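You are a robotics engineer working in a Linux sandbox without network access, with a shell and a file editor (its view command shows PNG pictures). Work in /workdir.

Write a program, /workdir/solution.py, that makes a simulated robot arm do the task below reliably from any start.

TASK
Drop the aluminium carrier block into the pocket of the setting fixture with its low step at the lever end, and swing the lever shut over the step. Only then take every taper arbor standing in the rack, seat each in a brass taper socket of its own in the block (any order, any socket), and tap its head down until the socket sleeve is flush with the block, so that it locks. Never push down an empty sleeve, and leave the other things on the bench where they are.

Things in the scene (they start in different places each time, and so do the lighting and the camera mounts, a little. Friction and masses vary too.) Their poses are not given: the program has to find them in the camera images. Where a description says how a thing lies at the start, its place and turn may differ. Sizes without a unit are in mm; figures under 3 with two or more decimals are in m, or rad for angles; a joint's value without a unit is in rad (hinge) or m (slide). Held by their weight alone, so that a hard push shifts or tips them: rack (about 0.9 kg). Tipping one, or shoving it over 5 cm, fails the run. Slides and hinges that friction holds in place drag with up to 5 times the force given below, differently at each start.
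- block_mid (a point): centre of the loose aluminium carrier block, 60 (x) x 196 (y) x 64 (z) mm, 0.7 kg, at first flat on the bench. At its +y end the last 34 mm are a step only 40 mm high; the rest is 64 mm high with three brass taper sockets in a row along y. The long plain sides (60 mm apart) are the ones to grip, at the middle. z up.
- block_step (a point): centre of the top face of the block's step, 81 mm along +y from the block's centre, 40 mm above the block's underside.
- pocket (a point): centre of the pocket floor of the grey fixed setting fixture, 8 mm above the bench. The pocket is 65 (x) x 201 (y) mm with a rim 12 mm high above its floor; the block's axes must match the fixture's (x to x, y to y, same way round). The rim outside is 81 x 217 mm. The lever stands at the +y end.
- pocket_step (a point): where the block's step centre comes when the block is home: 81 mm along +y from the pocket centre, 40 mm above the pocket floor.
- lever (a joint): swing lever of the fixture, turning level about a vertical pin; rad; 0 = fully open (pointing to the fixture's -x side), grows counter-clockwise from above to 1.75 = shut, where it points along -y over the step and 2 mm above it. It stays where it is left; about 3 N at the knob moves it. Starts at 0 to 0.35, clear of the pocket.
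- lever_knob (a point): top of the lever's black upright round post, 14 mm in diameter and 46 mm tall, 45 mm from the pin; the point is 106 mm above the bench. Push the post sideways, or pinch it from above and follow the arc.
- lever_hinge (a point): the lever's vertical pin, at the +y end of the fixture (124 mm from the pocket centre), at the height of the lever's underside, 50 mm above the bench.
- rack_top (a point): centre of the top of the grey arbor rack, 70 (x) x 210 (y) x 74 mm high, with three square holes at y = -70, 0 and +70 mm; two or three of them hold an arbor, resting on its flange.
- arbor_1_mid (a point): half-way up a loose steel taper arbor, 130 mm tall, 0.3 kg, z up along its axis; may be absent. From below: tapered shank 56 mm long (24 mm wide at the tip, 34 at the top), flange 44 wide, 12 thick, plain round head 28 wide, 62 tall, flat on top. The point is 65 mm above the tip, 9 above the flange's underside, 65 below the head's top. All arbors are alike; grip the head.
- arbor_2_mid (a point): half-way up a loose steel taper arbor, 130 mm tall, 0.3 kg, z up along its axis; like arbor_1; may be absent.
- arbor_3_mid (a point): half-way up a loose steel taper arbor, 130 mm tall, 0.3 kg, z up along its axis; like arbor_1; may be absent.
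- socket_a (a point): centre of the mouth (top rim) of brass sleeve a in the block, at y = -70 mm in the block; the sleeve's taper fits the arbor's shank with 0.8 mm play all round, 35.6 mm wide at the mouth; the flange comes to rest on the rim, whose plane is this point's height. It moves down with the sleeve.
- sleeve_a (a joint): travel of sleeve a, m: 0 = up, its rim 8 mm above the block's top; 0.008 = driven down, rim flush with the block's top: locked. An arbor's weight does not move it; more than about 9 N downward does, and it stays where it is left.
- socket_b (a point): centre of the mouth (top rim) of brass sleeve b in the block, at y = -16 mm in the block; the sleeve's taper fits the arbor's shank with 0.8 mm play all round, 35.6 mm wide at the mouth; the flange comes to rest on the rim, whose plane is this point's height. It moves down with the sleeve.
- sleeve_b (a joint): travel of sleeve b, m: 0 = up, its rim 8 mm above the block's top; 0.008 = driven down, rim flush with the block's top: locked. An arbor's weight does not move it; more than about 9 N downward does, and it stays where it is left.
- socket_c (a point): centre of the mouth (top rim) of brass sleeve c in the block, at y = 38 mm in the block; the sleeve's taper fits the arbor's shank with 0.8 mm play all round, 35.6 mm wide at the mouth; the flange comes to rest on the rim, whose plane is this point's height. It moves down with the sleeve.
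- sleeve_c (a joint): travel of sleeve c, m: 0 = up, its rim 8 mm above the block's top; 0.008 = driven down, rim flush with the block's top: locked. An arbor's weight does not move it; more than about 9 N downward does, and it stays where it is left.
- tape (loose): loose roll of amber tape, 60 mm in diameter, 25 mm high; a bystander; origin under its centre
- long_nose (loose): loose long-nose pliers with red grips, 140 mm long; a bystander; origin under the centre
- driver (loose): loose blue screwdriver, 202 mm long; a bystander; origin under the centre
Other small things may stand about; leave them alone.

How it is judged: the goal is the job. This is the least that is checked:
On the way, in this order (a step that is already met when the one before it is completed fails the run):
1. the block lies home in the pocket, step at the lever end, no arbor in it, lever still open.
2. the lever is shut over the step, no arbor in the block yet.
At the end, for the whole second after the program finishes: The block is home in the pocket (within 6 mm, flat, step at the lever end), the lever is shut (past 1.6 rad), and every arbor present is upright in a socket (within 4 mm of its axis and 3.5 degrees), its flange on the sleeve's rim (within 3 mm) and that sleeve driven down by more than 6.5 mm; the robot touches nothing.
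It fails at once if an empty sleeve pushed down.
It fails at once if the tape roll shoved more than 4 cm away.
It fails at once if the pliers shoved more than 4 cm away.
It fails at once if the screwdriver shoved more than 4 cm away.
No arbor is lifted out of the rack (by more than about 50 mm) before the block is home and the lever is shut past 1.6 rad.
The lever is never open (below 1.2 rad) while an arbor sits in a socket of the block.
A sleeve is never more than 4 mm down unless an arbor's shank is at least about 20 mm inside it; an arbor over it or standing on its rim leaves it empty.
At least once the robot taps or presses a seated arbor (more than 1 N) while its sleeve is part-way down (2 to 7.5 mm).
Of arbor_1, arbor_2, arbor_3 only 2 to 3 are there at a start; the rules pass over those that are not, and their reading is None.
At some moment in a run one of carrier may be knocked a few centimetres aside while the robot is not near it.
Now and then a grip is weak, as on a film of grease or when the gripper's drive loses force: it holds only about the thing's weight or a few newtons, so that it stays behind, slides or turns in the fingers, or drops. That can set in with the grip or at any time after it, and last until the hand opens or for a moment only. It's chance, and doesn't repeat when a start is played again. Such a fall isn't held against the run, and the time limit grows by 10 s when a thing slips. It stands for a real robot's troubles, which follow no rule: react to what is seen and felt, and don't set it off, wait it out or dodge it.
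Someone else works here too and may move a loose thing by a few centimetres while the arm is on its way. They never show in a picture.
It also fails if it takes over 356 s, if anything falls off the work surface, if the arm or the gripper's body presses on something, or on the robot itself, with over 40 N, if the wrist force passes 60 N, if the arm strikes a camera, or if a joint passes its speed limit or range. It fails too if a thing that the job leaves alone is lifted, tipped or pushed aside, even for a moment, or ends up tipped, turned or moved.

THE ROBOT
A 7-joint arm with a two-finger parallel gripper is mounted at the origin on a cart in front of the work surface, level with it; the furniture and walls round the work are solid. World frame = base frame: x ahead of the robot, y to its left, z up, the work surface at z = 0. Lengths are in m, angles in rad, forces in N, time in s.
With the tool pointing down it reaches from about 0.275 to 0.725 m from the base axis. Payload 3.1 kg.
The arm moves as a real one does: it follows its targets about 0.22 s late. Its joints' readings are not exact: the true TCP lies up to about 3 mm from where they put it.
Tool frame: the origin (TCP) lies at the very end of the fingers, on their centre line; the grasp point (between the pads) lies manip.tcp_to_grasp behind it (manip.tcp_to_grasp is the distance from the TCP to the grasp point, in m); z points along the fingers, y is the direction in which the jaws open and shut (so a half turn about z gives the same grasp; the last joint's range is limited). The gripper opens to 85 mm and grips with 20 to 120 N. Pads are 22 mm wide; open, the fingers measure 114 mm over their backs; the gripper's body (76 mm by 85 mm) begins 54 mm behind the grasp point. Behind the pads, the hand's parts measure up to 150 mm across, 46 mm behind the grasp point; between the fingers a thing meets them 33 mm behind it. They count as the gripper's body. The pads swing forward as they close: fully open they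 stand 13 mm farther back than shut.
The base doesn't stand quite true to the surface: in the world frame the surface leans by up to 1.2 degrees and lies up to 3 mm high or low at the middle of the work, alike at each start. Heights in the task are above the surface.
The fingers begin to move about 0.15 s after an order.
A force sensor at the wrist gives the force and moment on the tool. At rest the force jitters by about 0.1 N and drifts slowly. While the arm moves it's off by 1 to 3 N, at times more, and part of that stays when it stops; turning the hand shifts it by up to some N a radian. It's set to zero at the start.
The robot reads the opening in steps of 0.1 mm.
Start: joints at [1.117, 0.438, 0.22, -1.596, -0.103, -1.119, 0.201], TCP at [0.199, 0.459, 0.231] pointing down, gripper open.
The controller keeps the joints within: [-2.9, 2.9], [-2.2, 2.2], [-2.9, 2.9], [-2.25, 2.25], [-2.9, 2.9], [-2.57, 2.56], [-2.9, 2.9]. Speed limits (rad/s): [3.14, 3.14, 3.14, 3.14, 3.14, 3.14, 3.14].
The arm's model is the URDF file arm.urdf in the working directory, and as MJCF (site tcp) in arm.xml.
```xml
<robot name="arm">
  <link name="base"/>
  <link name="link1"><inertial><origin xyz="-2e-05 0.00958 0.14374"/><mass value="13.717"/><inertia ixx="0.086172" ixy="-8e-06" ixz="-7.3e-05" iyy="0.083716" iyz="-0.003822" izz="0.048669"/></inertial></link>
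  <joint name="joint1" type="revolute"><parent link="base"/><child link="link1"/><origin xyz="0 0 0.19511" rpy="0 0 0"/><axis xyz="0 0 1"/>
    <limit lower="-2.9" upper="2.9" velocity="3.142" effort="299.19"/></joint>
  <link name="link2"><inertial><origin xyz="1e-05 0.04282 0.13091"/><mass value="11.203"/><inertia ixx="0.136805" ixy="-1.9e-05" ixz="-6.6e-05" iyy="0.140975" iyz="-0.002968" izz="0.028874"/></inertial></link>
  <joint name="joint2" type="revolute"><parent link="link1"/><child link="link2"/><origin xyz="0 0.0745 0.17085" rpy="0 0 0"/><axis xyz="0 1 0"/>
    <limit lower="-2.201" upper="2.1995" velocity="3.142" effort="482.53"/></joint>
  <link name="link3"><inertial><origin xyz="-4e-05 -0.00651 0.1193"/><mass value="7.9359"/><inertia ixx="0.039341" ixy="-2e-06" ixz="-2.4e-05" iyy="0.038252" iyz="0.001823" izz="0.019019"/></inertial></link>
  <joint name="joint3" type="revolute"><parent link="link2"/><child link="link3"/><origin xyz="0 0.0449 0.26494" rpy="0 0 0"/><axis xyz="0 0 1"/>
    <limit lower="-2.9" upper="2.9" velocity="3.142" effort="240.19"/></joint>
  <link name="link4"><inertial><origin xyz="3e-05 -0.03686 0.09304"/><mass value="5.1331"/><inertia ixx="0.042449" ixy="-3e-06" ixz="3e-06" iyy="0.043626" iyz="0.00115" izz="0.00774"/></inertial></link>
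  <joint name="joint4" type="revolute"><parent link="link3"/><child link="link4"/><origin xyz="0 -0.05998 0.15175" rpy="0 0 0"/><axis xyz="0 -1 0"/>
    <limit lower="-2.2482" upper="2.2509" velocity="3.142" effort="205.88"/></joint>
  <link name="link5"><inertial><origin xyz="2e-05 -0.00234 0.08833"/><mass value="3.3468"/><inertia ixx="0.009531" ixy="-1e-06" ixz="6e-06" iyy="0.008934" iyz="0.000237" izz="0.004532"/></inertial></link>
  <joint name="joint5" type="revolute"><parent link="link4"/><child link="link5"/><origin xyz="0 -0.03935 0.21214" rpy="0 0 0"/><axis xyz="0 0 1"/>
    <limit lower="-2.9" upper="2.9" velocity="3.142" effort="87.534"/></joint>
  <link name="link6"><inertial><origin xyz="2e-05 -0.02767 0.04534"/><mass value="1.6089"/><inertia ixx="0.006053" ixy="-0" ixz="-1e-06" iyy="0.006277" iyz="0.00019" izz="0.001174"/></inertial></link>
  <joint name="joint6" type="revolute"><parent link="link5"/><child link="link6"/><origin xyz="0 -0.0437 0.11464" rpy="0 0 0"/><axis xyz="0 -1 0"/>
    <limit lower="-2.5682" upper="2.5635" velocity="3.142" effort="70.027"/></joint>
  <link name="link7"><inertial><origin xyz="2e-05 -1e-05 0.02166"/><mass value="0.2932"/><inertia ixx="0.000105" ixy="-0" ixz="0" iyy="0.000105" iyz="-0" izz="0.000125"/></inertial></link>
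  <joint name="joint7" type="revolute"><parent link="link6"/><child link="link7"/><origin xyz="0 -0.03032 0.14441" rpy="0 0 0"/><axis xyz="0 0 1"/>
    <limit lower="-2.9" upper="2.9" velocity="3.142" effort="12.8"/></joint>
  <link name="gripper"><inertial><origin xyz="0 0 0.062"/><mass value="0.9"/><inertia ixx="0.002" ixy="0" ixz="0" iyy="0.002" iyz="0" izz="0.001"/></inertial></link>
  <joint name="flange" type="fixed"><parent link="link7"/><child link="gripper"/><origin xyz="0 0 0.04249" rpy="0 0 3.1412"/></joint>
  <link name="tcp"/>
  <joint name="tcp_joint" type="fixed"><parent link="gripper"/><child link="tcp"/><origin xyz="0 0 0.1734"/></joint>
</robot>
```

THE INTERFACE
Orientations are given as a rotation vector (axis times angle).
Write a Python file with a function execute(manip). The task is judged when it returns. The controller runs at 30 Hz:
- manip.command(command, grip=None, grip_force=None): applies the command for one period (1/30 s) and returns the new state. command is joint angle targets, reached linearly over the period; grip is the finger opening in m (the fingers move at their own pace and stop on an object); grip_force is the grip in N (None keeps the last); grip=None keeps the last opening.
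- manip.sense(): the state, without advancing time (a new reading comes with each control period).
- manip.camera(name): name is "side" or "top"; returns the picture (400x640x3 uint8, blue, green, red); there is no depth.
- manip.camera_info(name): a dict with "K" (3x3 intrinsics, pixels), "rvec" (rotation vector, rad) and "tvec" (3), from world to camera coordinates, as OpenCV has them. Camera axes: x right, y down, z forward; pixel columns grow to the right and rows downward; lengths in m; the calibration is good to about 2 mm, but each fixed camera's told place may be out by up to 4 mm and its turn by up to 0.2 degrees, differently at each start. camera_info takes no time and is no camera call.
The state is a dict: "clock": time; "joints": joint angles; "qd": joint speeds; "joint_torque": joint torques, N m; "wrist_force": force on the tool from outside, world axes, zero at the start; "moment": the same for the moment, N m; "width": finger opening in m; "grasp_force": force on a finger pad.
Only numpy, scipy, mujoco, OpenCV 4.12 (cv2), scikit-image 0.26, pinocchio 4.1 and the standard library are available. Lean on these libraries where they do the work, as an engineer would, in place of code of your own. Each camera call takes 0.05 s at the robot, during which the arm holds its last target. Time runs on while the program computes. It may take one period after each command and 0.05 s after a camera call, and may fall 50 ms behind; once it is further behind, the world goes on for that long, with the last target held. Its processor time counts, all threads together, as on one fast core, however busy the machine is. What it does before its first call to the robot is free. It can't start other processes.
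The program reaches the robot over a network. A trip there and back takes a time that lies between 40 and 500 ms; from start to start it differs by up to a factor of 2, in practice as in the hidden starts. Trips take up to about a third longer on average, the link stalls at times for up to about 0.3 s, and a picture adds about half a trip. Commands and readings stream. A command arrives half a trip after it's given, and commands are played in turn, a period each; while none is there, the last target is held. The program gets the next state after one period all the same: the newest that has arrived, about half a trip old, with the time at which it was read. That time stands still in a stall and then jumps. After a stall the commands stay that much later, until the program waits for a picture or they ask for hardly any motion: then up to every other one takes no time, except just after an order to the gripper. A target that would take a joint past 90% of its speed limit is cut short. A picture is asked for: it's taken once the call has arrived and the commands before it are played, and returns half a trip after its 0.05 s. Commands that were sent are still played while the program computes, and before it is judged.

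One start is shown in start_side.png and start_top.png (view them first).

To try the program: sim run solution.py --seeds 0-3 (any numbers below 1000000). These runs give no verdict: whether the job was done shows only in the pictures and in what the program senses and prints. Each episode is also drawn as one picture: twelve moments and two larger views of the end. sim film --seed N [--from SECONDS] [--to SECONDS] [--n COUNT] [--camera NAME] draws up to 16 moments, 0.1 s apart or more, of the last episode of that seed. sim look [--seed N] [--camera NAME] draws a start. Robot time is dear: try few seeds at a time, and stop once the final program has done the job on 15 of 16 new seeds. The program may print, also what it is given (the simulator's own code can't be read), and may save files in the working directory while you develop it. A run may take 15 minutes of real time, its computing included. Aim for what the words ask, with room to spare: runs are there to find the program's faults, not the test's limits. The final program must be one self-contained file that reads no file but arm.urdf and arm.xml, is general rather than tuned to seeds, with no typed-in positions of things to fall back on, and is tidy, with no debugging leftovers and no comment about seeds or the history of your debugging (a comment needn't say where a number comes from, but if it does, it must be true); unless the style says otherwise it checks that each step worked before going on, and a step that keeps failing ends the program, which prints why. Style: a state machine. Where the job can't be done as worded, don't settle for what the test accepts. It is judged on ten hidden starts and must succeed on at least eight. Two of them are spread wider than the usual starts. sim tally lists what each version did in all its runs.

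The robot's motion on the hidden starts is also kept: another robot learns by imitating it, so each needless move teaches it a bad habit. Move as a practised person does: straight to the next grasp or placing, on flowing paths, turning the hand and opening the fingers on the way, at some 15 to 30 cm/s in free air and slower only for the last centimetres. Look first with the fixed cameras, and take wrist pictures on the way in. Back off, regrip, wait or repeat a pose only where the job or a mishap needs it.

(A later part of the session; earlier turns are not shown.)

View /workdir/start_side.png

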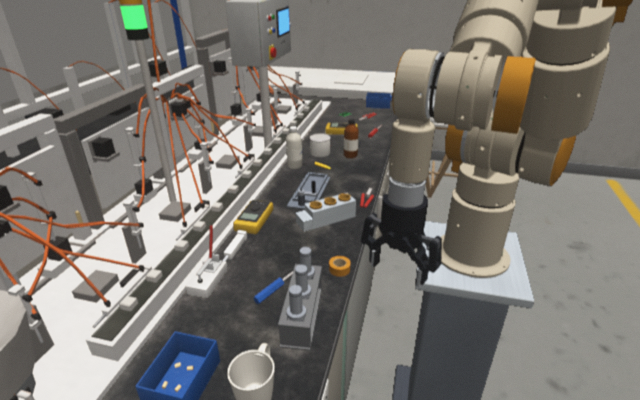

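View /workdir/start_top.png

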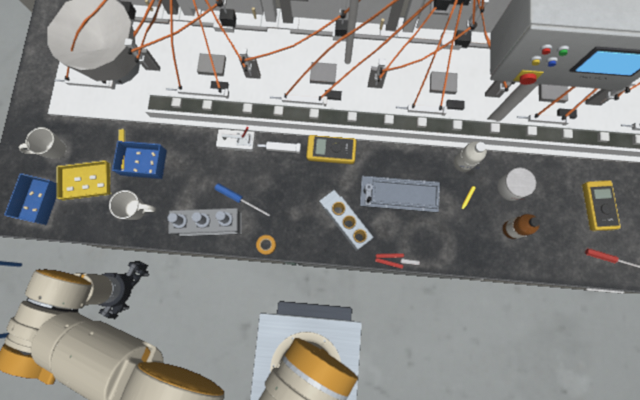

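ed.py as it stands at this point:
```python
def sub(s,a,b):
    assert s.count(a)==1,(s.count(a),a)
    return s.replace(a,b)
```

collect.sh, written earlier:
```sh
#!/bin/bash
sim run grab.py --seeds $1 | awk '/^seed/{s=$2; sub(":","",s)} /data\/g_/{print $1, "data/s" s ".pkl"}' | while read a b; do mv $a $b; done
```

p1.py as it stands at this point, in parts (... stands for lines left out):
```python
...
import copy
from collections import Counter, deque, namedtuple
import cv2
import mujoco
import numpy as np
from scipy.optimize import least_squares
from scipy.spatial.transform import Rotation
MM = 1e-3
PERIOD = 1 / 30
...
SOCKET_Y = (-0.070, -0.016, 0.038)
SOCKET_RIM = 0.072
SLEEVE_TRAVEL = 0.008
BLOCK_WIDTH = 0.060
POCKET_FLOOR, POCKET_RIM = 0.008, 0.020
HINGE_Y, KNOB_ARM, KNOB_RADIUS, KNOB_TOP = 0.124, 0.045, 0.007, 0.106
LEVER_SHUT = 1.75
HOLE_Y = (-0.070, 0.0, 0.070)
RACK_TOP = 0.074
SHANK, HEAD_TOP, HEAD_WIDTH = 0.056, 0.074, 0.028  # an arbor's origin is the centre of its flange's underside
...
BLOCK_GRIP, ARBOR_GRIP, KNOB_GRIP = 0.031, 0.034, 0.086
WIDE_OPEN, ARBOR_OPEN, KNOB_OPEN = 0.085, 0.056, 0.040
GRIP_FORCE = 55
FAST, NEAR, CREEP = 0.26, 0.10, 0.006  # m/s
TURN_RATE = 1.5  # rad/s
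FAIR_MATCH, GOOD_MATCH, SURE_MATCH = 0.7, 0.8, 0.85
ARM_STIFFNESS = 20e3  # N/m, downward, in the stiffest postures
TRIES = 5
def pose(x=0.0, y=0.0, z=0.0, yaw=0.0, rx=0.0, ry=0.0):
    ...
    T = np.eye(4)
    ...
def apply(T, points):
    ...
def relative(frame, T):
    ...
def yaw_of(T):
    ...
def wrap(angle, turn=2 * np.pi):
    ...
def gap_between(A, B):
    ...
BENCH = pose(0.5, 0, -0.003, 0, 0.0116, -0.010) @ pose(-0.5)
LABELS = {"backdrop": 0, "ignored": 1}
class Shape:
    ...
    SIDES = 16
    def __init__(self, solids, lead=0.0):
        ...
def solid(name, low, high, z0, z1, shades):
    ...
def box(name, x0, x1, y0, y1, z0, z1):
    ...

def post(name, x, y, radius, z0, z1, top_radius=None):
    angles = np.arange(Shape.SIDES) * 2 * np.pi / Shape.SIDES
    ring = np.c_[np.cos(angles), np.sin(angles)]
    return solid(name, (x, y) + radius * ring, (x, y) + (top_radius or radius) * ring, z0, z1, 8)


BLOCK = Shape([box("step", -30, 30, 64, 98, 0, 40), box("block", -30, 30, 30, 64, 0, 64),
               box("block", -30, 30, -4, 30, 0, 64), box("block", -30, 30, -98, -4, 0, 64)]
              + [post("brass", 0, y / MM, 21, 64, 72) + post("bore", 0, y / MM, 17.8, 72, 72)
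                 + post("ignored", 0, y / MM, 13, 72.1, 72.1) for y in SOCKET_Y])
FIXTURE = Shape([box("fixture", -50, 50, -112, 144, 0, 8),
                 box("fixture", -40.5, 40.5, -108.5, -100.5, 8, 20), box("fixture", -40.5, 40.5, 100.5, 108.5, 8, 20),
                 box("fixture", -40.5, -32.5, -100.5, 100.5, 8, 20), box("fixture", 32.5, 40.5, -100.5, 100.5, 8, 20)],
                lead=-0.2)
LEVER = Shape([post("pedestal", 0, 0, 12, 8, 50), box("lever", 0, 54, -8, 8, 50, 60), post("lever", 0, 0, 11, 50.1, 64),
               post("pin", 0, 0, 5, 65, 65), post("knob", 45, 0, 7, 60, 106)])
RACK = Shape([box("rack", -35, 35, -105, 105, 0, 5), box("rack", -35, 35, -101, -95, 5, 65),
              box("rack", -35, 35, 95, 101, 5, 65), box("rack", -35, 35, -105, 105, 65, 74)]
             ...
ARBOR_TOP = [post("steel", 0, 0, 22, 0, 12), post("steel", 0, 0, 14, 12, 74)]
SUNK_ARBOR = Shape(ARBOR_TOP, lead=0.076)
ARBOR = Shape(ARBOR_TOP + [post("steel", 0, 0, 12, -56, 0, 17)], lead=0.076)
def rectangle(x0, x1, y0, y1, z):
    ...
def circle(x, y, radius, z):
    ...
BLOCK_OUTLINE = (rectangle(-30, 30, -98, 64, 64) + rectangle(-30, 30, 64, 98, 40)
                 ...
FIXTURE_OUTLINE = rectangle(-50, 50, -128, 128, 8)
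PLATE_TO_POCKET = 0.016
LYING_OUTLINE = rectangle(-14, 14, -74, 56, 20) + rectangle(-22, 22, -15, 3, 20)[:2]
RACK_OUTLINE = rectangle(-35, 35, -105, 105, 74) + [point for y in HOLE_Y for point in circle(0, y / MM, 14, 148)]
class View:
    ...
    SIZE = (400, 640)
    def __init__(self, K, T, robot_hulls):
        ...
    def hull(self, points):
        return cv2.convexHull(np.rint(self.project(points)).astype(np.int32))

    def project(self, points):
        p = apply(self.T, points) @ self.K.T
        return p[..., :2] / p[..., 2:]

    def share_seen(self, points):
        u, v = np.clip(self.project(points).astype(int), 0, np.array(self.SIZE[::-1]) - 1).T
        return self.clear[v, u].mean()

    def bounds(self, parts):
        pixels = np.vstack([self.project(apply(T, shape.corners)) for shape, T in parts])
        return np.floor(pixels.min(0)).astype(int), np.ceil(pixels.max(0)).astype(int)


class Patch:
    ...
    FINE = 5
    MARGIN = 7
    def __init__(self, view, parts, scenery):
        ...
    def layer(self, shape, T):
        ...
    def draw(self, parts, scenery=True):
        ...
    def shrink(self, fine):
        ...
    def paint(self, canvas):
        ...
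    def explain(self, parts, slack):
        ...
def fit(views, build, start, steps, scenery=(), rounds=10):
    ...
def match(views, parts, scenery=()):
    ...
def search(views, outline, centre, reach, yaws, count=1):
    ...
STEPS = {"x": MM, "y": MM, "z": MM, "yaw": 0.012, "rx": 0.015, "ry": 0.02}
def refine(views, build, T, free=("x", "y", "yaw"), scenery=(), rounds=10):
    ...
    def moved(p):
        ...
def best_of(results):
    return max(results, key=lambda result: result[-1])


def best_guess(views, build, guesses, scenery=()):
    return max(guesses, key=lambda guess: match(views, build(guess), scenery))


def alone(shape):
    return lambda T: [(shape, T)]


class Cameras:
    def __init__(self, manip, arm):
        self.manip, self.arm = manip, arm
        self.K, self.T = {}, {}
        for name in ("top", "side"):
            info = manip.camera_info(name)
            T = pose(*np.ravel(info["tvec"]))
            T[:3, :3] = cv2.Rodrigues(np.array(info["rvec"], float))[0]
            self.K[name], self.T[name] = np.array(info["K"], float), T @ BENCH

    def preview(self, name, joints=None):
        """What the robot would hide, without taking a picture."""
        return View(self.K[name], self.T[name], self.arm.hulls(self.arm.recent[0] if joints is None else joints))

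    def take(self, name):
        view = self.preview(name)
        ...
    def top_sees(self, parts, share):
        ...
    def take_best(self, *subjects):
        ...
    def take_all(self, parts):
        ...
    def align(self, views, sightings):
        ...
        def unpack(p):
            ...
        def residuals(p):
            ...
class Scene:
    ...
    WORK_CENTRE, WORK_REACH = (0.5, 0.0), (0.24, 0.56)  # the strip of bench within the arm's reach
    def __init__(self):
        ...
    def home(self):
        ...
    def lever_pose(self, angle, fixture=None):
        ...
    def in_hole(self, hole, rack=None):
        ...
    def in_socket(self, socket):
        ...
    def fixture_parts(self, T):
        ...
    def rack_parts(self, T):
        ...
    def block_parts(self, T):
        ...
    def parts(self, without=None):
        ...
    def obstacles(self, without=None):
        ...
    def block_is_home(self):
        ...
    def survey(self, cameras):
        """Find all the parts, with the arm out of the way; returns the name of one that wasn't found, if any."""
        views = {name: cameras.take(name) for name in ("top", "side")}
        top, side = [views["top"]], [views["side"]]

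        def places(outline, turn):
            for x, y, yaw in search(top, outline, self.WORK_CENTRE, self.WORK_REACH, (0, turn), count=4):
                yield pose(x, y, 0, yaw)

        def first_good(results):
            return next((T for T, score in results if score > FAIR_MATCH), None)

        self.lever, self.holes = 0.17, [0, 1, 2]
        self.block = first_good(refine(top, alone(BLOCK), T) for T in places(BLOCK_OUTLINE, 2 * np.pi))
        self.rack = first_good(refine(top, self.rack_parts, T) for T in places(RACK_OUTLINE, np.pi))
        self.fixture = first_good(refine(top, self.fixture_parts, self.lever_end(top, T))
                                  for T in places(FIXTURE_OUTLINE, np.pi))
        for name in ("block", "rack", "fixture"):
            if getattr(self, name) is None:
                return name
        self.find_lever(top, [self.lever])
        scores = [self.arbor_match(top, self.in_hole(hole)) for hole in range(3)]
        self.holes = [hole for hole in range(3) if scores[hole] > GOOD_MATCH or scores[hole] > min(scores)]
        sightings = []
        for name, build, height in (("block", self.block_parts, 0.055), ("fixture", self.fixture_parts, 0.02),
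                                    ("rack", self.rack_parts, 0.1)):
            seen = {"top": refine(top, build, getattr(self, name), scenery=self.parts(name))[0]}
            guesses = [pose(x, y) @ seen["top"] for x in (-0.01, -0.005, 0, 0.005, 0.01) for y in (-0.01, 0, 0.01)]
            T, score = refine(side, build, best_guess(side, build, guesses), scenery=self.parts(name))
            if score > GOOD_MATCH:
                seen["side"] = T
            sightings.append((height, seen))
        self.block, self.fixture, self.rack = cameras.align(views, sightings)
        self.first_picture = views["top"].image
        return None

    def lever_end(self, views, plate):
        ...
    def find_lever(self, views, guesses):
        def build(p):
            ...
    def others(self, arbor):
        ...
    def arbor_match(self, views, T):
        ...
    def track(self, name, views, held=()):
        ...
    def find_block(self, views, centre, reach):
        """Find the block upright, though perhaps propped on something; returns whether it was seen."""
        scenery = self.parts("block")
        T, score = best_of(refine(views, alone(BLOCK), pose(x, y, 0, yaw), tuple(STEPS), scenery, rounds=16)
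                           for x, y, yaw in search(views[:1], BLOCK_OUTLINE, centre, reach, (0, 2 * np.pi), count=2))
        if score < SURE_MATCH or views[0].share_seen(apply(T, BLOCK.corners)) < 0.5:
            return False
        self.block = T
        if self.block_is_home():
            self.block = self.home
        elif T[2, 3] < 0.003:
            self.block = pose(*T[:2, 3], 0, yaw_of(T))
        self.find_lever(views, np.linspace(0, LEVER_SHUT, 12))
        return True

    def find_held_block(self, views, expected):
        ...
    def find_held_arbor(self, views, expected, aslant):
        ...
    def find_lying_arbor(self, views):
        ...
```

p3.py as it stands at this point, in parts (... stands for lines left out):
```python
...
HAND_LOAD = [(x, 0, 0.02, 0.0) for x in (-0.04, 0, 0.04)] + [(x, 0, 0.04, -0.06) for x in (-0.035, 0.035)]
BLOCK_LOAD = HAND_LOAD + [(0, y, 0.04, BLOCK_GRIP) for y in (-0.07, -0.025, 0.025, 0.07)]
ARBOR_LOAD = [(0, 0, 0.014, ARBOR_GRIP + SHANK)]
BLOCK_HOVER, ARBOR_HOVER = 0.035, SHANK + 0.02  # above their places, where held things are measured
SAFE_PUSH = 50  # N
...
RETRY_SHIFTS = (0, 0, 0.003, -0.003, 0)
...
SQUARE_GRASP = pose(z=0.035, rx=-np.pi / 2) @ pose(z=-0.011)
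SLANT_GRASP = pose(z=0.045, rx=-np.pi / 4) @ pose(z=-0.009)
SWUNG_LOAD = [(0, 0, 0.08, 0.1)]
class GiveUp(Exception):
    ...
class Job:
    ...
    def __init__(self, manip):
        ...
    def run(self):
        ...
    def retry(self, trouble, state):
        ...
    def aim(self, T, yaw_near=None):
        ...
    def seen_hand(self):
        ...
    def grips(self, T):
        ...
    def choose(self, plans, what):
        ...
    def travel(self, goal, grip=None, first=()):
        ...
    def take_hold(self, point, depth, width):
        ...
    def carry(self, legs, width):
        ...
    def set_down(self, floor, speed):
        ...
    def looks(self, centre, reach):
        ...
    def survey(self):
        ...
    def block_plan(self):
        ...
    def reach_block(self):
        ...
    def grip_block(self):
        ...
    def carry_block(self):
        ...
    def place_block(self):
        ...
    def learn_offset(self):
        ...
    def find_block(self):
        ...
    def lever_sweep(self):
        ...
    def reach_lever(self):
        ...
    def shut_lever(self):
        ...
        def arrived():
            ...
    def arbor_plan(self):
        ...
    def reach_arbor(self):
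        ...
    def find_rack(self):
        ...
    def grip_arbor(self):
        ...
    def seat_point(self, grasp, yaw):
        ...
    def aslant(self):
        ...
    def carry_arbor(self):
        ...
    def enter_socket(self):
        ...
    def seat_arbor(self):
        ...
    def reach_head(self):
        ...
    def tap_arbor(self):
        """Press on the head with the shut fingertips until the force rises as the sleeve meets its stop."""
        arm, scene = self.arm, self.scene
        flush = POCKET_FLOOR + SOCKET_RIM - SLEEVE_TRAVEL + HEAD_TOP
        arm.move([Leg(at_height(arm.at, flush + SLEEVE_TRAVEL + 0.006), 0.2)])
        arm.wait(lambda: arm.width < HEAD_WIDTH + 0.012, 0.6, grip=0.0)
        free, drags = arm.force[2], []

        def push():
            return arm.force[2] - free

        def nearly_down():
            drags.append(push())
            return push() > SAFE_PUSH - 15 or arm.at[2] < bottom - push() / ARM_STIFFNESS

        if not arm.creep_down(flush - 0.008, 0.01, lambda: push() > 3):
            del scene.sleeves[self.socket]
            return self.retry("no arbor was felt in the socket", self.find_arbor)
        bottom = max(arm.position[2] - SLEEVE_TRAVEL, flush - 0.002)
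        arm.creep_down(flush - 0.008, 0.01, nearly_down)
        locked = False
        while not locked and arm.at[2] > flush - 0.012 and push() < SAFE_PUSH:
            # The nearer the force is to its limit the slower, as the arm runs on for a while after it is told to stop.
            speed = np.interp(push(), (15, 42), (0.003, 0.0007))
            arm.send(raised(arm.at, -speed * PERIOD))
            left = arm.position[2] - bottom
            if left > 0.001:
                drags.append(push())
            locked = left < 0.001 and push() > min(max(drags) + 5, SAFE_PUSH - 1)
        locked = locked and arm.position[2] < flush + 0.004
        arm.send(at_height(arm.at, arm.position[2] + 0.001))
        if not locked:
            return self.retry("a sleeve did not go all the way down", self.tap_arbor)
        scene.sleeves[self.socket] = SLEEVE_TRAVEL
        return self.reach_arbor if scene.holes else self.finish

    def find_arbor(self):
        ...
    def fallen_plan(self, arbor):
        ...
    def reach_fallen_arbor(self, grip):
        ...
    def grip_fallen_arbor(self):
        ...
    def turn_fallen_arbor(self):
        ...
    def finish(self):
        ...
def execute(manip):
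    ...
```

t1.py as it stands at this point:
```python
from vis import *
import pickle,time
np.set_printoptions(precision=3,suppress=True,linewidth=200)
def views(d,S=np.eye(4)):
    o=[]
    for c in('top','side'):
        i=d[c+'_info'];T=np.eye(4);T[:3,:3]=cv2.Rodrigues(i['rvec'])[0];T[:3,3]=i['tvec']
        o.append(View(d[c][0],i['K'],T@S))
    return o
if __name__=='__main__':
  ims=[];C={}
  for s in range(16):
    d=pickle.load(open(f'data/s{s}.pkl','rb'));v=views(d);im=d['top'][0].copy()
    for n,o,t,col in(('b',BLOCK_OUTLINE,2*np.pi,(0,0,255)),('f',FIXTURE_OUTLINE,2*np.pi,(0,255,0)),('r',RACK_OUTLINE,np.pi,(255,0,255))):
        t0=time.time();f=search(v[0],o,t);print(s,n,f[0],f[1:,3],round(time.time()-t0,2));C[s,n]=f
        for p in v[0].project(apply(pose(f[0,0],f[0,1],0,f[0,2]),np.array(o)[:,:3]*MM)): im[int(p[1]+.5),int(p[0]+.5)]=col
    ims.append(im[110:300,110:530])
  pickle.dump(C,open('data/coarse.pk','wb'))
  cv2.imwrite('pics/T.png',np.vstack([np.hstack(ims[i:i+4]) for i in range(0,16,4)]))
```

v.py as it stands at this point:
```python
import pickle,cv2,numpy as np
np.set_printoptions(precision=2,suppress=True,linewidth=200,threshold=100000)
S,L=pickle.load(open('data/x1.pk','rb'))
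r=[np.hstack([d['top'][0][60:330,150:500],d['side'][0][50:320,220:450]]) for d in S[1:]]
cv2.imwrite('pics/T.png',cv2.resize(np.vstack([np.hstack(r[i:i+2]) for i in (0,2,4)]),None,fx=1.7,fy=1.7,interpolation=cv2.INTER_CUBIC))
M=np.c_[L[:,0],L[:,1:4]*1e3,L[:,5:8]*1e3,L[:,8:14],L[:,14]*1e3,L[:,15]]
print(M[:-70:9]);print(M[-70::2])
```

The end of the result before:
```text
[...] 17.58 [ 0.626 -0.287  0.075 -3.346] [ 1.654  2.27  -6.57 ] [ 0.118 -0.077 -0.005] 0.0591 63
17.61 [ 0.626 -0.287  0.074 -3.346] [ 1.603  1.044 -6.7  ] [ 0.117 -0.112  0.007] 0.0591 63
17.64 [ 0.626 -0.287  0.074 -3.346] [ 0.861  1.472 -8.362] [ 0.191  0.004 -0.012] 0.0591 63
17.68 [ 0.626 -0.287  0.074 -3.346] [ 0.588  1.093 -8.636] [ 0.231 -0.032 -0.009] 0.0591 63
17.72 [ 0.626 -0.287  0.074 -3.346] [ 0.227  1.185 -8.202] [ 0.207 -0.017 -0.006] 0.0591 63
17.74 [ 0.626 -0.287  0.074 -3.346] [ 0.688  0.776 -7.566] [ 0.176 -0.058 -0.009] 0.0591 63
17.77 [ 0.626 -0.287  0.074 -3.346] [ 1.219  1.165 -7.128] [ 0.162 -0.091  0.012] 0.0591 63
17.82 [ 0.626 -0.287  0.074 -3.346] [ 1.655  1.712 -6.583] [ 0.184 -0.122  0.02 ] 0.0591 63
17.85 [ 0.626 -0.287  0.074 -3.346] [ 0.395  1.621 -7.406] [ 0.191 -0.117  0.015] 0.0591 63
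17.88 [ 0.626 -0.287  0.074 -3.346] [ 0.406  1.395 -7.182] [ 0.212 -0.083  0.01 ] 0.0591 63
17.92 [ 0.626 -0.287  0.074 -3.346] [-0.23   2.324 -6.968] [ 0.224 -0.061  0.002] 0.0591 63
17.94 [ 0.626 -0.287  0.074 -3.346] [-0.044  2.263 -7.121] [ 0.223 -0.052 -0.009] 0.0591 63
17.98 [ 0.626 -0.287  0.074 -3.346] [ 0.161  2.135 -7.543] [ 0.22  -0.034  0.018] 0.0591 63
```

```bash
cd /workdir; python - <<'E'
from ed import sub
s=open('p1.py').read()
s=sub(s,'box("step",','box("block",')
s=sub(s,'''def alone(shape):
    return lambda T: [(shape, T)]
''','''def alone(shape):
    return lambda T: [(shape, T)]


def looks_like_block(view, T):
    """Whether the sleeves are brass, and the step is at that end: the sleeves alone fit either way round."""
    def colour(points):
        seen = view.colours(apply(T, points))
        return np.median(seen, axis=0) if len(seen) else np.full(3, np.nan)

    brass = colour([(0.017 * np.cos(a), y + 0.017 * np.sin(a), 0.071) for y in SOCKET_Y for a in range(6)])
    top = colour([(x, y, 0.064) for x in (-0.023, 0.023) for y in (-0.092, -0.043, 0.011, 0.058)])
    step, beyond = (colour([(x, y, 0.04) for x in (-0.02, 0, 0.02)]) for y in (0.09, -0.122))
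    return brass[2] > brass[0] + 25 and not np.linalg.norm(step - top) > np.linalg.norm(beyond - top) + 50
''')
s=sub(s,'''    def share_seen(self, points):
        u, v = np.clip(self.project(points).astype(int), 0, np.array(self.SIZE[::-1]) - 1).T
        return self.clear[v, u].mean()
''','''    def pixels(self, points):
        return tuple(np.clip(np.rint(self.project(points)[:, ::-1]).astype(int), 0, np.subtract(self.SIZE, 1)).T)

    def share_seen(self, points):
        return self.clear[self.pixels(points)].mean()

    def colours(self, points):
        pixels = self.pixels(points)
        return self.image[pixels][self.clear[pixels] > 0]
''')
s=sub(s,"for T in places(BLOCK_OUTLINE, 2 * np.pi))","for T in places(BLOCK_OUTLINE, 2 * np.pi)\n                                if looks_like_block(top[0], T))")
a=s.index('''        T, score = best_of(refine(views, alone(BLOCK), pose(x, y, 0, yaw), tuple(STEPS)''');b=s.index("        self.block = T\n")
s=s[:a]+'''        results = [refine(views, alone(BLOCK), pose(x, y, 0.005, yaw), tuple(STEPS), scenery, rounds=16)
                   for x, y, yaw in search(views[:1], BLOCK_OUTLINE, centre, reach, (0, 2 * np.pi), count=2)]
        T, score = best_of((T, score * looks_like_block(views[0], T)) for T, score in results)
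        if score < SURE_MATCH or views[0].share_seen(apply(T, BLOCK.corners)) < 0.5:
            return False
'''+s[b:]
open('p1.py','w').write(s)

s=open('p3.py').read()
a=s.index("        free, drags = arm.force[2], []");b=s.index("        locked = locked and")
s=s[:a]+'''        free, readings = arm.force[2], []  # readings: (height, push)

        def push():
            readings.append((arm.position[2], arm.force[2] - free))
            return readings[-1][1]

        push()
        if not arm.creep_down(flush - 0.008, 0.01, lambda: push() > 3):
            del scene.sleeves[self.socket]
            return self.retry("no arbor was felt in the socket", self.find_arbor)
        bottom = max(readings[-2][0] - SLEEVE_TRAVEL, flush - 0.002)
        readings = readings[-1:]
        arm.creep_down(flush - 0.008, 0.01, lambda: push() > SAFE_PUSH - 15 or arm.at[2] < bottom - push() / ARM_STIFFNESS)
        locked = False
        while not locked and arm.at[2] > flush - 0.012 and push() < SAFE_PUSH:
            # The nearer the force is to its limit the slower, as the arm runs on for a while after it is told to stop.
            arm.send(raised(arm.at, -np.interp(push(), (15, 42), (0.003, 0.0007)) * PERIOD))
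            drag = np.percentile([force for z, force in readings if z > bottom + 0.001] or [15], 80)
            locked = arm.position[2] < bottom + 0.002 and push() > min(drag + 6, SAFE_PUSH - 1)
'''+s[b:]
open('p3.py','w').write(s)
E
./collect.sh 16-55
cat > t7.py <<'E'
import pickle,time,sys
from multiprocessing import Pool
exec(open('p1.py').read()+open('p2.py').read()+open('p3.py').read())
cv2.setNumThreads(1)
np.set_printoptions(precision=2,suppress=True,linewidth=200)
class M:
    def __init__(s,d): s.d=d
    def sense(s): return s.d['s']
    def camera(s,n): return s.d[n][0]
    def camera_info(s,n): return s.d[n+'_info']
def one(s):
    m=M(pickle.load(open(f'data/s{s}.pkl','rb')));j=Job(m);c=j.cameras;sc=j.scene;r=sc.survey(c);a=j.arm
    if r: return f'{s} MISSING {r}',m.d['top'][0][110:300,110:530]
    o=f'{s} {sc.holes} {sc.lever:.2f} fy {yaw_of(sc.fixture):.2f} '
    v=c.take('side');t=c.take('top');im=m.d['top'][0].copy()
    for n in('block','fixture','rack'):
        T=getattr(sc,n);R=refine([v],getattr(sc,n+'_parts'),T,scenery=sc.parts(n));o+=str(1e3*(R[0]-T)[:2,3].round(4))+'%.2f'%R[1]
    F=sc.block@pose(y=-.032,yaw=np.pi)
    o+=' flip '+' '.join('%.2f/%.2f %d%d'%(refine([w],alone(BLOCK),sc.block,scenery=sc.parts('block'))[1],refine([w],alone(BLOCK),F,scenery=sc.parts('block'))[1],looks_like_block(w,sc.block),looks_like_block(w,F)) for w in(t,v))
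    o+=' arb'+str(np.array([sc.arbor_match([t],sc.in_hole(h)) for h in range(3)]))
    for p in t.project([apply(sc.block,(0,.081,.04)),apply(sc.lever_pose(sc.lever),(.045,0,.106))]+[apply(sc.in_hole(h),(0,0,.074)) for h in sc.holes]): cv2.circle(im,tuple(np.rint(p).astype(int).tolist()),2,(0,0,255),-1)
    def go(ps):
        for p in ps:
            ok=a.can_reach([p]);a.q=list(a.rehearse([p]))[-1][1];a.at=p
            if not ok: print(s,'unreach',p,a.q)
    try:
        go(j.block_plan());sc.block=sc.home;go(j.lever_sweep())
        for j.hole,j.socket in zip(sc.holes,range(3)):
            g,e=j.arbor_plan();go([g,at_height(g,.21),at_height(e,.22),e])
    except GiveUp as e: o+=str(e)
    return o,im[110:300,110:530]
R=Pool(4).map(one,range(56));print(*[r[0] for r in R],sep='\n');ims=[r[1] for r in R[16:]]
cv2.imwrite('pics/T.png',np.vstack([np.hstack(ims[i:i+5]) for i in range(0,40,5)]))
E
OMP_NUM_THREADS=1 python t7.py
```

View /workdir/pics/T.png

```text
46 unreach [ 0.57 -0.45  0.22  0.05  0.    0.52] [-0.68  1.13  0.57 -0.24 -0.51 -1.8  -2.17]
46 unreach [ 0.57 -0.45  0.11  0.05  0.    0.52] [-0.6   1.41  0.52  0.11 -0.52 -1.83 -2.27]
0 [0, 2] 0.16 fy -0.22 [-0.1 -0. ]0.97[0.  0.6]0.97[-0.4  0.5]0.96 flip 0.98/0.87 10 0.97/0.85 10 arb[0.98 0.2  0.97]
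1 [0, 1, 2] 0.17 fy 0.20 [-0.   0.1]0.98[ 0.1 -0.2]0.95[ 0.1 -0.3]0.88 flip 0.98/0.87 10 0.98/0.86 10 arb[0.97 0.97 0.97]
2 [0, 1, 2] 0.30 fy -0.18 [0. 0.]0.95[0.2 1.2]0.96[-0.3 -0. ]0.90 flip 0.98/0.83 10 0.95/0.71 10 arb[0.97 0.96 0.97]
3 [0, 1, 2] 0.24 fy 0.04 [ 0.2 -0.4]0.97[0.1 0. ]0.96[ 0.2 -1.2]0.92 flip 0.98/0.87 10 0.97/0.80 10 arb[0.97 0.97 0.97]
4 [1, 2] 0.18 fy -0.19 [-0.1  0.1]0.97[ 0.2 -0.3]0.97[-0.1 -0.2]0.93 flip 0.99/0.86 10 0.97/0.97 11 arb[0.38 0.96 0.97]
5 [0, 1, 2] 0.05 fy -0.10 [0.  0.2]0.97[-0.1  0.2]0.87[0.1 0.2]0.94 flip 0.99/0.80 10 0.97/0.79 10 arb[0.94 0.94 0.96]
6 [0, 1, 2] 0.30 fy -0.06 [ 0. -0.]0.97[-0.2 -0.2]0.95[ 0.2 -0.1]0.95 flip 0.99/0.81 10 0.97/0.78 10 arb[0.97 0.97 0.96]
7 [0, 1, 2] 0.31 fy -0.12 [-0.  -0.1]0.97[0.1 0.2]0.96[-0.1  0.1]0.94 flip 0.98/0.87 10 0.97/0.82 10 arb[0.94 0.95 0.95]
8 [0, 1] 0.05 fy 0.13 [ 0.1 -0.5]0.97[-0.1 -0.1]0.94[ 0.1 -0. ]0.96 flip 0.99/0.81 10 0.97/0.79 10 arb[0.97 0.96 0.5 ]
9 [0, 1, 2] 0.05 fy 0.12 [0.1 0.1]0.97[-0.2  0.3]0.95[0.1 0.8]0.95 flip 0.98/0.89 10 0.97/0.87 10 arb[0.96 0.96 0.95]
10 [1, 2] 0.16 fy -0.16 [-0.   0.4]0.98[ 0.2 -0.4]0.95[-0.1  0.1]0.97 flip 0.99/0.85 10 0.98/0.78 10 arb[0.55 0.97 0.97]
11 [0, 1, 2] 0.31 fy -0.20 [0.4 0.3]0.94[ 0.4 -1.1]0.95[0.1 0. ]0.92 flip 0.98/0.80 10 0.94/0.80 10 arb[0.98 0.98 0.98]
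12 [0, 1, 2] 0.21 fy -0.14 [-0.2 -0.1]0.96[-0.  -0.1]0.96[ 0.3 -0.5]0.95 flip 0.99/0.84 10 0.96/0.80 10 arb[0.96 0.97 0.97]
13 [0, 1, 2] 0.31 fy -0.10 [0.1 0.1]0.97[0.1 0.1]0.90[-0.  -0.3]0.95 flip 0.99/0.81 10 0.97/0.78 10 arb[0.96 0.97 0.97]
14 [0, 2] 0.22 fy 0.16 [0.  0.1]0.97[ 0.1 -0.3]0.94[-0.3  0.4]0.95 flip 0.97/0.86 10 0.97/0.79 11 arb[0.97 0.23 0.97]
15 [0, 1, 2] 0.02 fy -0.20 [0.  0.1]0.97[-0.2  0.1]0.95[-0.1  0.1]0.96 flip 0.99/0.81 10 0.97/0.78 10 arb[0.97 0.96 0.96]
16 [0, 2] 0.30 fy -0.07 [0.1 0.1]0.96[0.1 0.2]0.96[ 0.1 -0.1]0.96 flip 0.99/0.84 10 0.96/0.78 11 arb[0.96 0.33 0.96]
17 [0, 1] 0.15 fy -0.06 [-0.  -0.1]0.97[ 0.3 -1.8]0.97[0. 0.]0.95 flip 0.98/0.87 10 0.97/0.87 10 arb[0.97 0.97 0.37]
18 [0, 1] 0.06 fy -0.19 [-0.1  0.1]0.97[ 0.  -0.1]0.96[0.  0.1]0.97 flip 0.98/0.87 10 0.97/0.86 10 arb[0.97 0.97 0.57]
19 [0, 1, 2] 0.30 fy -0.19 [ 0.1 -0. ]0.97[-0.1 -0.2]0.87[-0.1  0. ]0.96 flip 0.99/0.85 10 0.97/0.79 10 arb[0.96 0.97 0.96]
20 [1, 2] 0.06 fy 0.01 [ 0.2 -0.2]0.96[ 0. -0.]0.95[ 0.1 -0.3]0.93 flip 0.98/0.86 10 0.96/0.79 10 arb[0.46 0.98 0.97]
21 [0, 1, 2] 0.08 fy -0.18 [-0.   0.4]0.97[-0.2  0.3]0.97[-0.2 -0.1]0.96 flip 0.99/0.81 10 0.97/0.78 10 arb[0.95 0.96 0.97]
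22 [0, 1] 0.05 fy 0.07 [0.  0.2]0.97[-0.   0.2]0.89[-0.3  0.4]0.96 flip 0.98/0.82 10 0.97/0.80 11 arb[0.96 0.96 0.42]
23 [1, 2] 0.29 fy -0.17 [ 0.1 -0.1]0.96[0.2 0. ]0.95[-0.3  0.3]0.92 flip 0.99/0.78 10 0.96/0.72 11 arb[0.56 0.98 0.98]
24 [0, 1, 2] 0.06 fy 0.00 [0.2 0.1]0.96[0.2 0.1]0.95[-0.1  0.4]0.95 flip 0.99/0.86 10 0.96/0.75 10 arb[0.96 0.96 0.95]
25 [0, 1, 2] 0.30 fy -0.06 [-0.   0.1]0.96[-0.  -0.3]0.97[ 0.2 -0. ]0.94 flip 0.98/0.86 10 0.96/0.87 10 arb[0.97 0.97 0.97]
26 [1, 2] 0.19 fy 0.09 [ 0.1 -0.2]0.97[ 0.1 -0.4]0.95[-0.  -0.1]0.94 flip 0.98/0.88 10 0.97/0.84 10 arb[0.47 0.96 0.96]
27 [0, 1] 0.19 fy -0.08 [-0.1  0.2]0.97[0.1 0.1]0.88[-0.3 -0. ]0.97 flip 0.99/0.83 10 0.97/0.80 10 arb[0.97 0.96 0.51]
28 [0, 1, 2] 0.31 fy -0.20 [ 0.1 -0.1]0.97[ 0.2 -0.7]0.96[ 0.1 -0.1]0.82 flip 0.98/0.87 10 0.97/0.78 10 arb[0.98 0.98 0.98]
29 [0, 1, 2] 0.03 fy -0.10 [0.3 0.4]0.96[-0.2  0.5]0.94[0.  0.1]0.96 flip 0.98/0.86 10 0.96/0.93 11 arb[0.98 0.98 0.97]
30 [0, 2] 0.07 fy 0.04 [-0.   0.1]0.98[ 0.1 -1.4]0.96[0.1 0. ]0.96 flip 0.99/0.86 10 0.98/0.83 10 arb[0.98 0.15 0.98]
31 [0, 1, 2] 0.22 fy -0.01 [0. 0.]0.96[-0.1 -0.1]0.97[ 0.3 -0.5]0.96 flip 0.98/0.83 10 0.96/0.79 10 arb[0.95 0.96 0.96]
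32 [0, 1, 2] 0.10 fy -0.08 [0.2 0.1]0.96[-0.1  0. ]0.90[0.  0.6]0.96 flip 0.99/0.83 10 0.96/0.81 10 arb[0.96 0.94 0.93]
33 [0, 2] 0.28 fy -0.11 [-0.   0.8]0.97[-0.   0.3]0.90[-0.5  0.5]0.96 flip 0.99/0.86 10 0.97/0.79 10 arb[0.97 0.56 0.97]
34 [0, 1, 2] 0.31 fy 0.06 [-0.  0.]0.97[-0.2  0. ]0.96[-0.   0.2]0.95 flip 0.99/0.86 10 0.97/0.82 10 arb[0.97 0.97 0.97]
35 [0, 1, 2] 0.03 fy 0.20 [-0.1  0.2]0.97[-0.1  0.1]0.95[0.  0.1]0.94 flip 0.99/0.84 10 0.97/0.79 10 arb[0.97 0.96 0.97]
36 [0, 2] 0.16 fy -0.04 [ 0.2 -0.2]0.97[ 0.1 -0.8]0.96[0.  0.1]0.97 flip 0.99/0.85 10 0.97/0.78 01 arb[0.95 0.53 0.96]
37 [0, 2] 0.18 fy 0.09 [ 0.  -0.2]0.97[-0.  -0.2]0.90[ 0.2 -0.5]0.96 flip 0.98/0.86 10 0.97/0.76 10 arb[0.94 0.37 0.96]
38 [0, 1, 2] 0.17 fy 0.06 [ 0.1 -0.3]0.97[-0.2 -0.8]0.96[0.  0.1]0.96 flip 0.99/0.87 10 0.97/0.79 10 arb[0.97 0.96 0.96]
39 [0, 1, 2] 0.25 fy -0.08 [-0.  -0.2]0.97[-0.  -0.2]0.95[ 0.1 -0.7]0.95 flip 0.97/0.86 10 0.97/0.82 10 arb[0.96 0.96 0.95]
40 [1, 2] 0.25 fy -0.20 [-0.  -0.5]0.97[-0.  -0.1]0.95[ 0.1 -0.4]0.95 flip 0.99/0.84 10 0.97/0.76 10 arb[0.38 0.96 0.95]
41 [0, 1] 0.31 fy 0.14 [-0.  -0.2]0.98[ 0.  -1.2]0.95[-0.2  0.1]0.92 flip 0.98/0.85 10 0.98/0.84 10 arb[0.98 0.97 0.46]
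42 [1, 2] 0.06 fy 0.09 [ 0.2 -0. ]0.97[ 0.1 -0.2]0.95[-0.   0.1]0.97 flip 0.98/0.88 10 0.97/0.87 10 arb[0.41 0.95 0.97]
43 [0, 1, 2] 0.15 fy 0.15 [0.2 0.1]0.97[-0.   0.2]0.94[ 0.1 -0.2]0.95 flip 0.98/0.88 10 0.97/0.86 10 arb[0.96 0.97 0.96]
44 [0, 1] 0.17 fy 0.21 [ 0.1 -0.3]0.97[ 0.1 -0.8]0.95[-0.1  0.1]0.95 flip 0.99/0.81 10 0.97/0.77 10 arb[0.97 0.97 0.11]
45 [0, 2] 0.17 fy 0.14 [-0.   0.2]0.95[ 0.3 -0.3]0.95[-0. -0.]0.87 flip 0.99/0.86 10 0.95/0.74 11 arb[0.97 0.43 0.98]
46 [0, 1] 0.05 fy 0.05 [-0.  0.]0.97[ 0.  -0.1]0.95[-0.1  0.2]0.92 flip 0.98/0.86 10 0.97/0.81 11 arb[0.97 0.96 0.43]an arbor or its socket is out of reach
47 [0, 1, 2] 0.20 fy -0.17 [0.1 0.4]0.97[0.1 0.2]0.95[-0.1 -0. ]0.85 flip 0.99/0.81 10 0.97/0.80 10 arb[0.97 0.98 0.97]
48 [0, 1, 2] 0.05 fy 0.08 [-0.  0.]0.97[ 0.  -0.2]0.96[-0.2  0.4]0.95 flip 0.98/0.86 10 0.97/0.79 10 arb[0.97 0.96 0.98]
49 [0, 1, 2] 0.16 fy 0.05 [-0.2  0.4]0.96[-0.2  0.5]0.96[-0.2  0. ]0.95 flip 0.99/0.86 10 0.96/0.81 10 arb[0.96 0.96 0.96]
50 [0, 1] 0.16 fy 0.21 [-0.2 -0. ]0.96[-0.  0.]0.91[0. 0.]0.94 flip 0.98/0.88 10 0.96/0.80 01 arb[0.98 0.98 0.33]
51 [0, 1] 0.06 fy -0.12 [ 0.1 -0.3]0.97[-0.1  0.4]0.95[0.  0.4]0.94 flip 0.98/0.87 10 0.97/0.87 10 arb[0.95 0.94 0.26]
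52 [0, 2] 0.05 fy -0.22 [-0.1  0.2]0.97[-0.1  0.1]0.88[ 0.2 -1.4]0.83 flip 0.98/0.85 10 0.97/0.67 10 arb[0.98 0.45 0.98]
53 [0, 1, 2] 0.17 fy 0.19 [ 0.  -0.3]0.97[ 0.2 -0.3]0.95[-0.4 -0.4]0.96 flip 0.98/0.87 10 0.97/0.81 01 arb[0.97 0.98 0.98]
54 [0, 1, 2] 0.32 fy 0.03 [-0.1 -0.1]0.97[ 0.  -0.1]0.96[-0.1 -0.6]0.95 flip 0.99/0.88 10 0.97/0.87 10 arb[0.96 0.96 0.95]
55 [0, 1, 2] 0.04 fy -0.12 [-0. -0.]0.97[-0.   0.1]0.91[0.  0.3]0.94 flip 0.99/0.81 10 0.97/0.78 10 arb[0.96 0.96 0.97]
```

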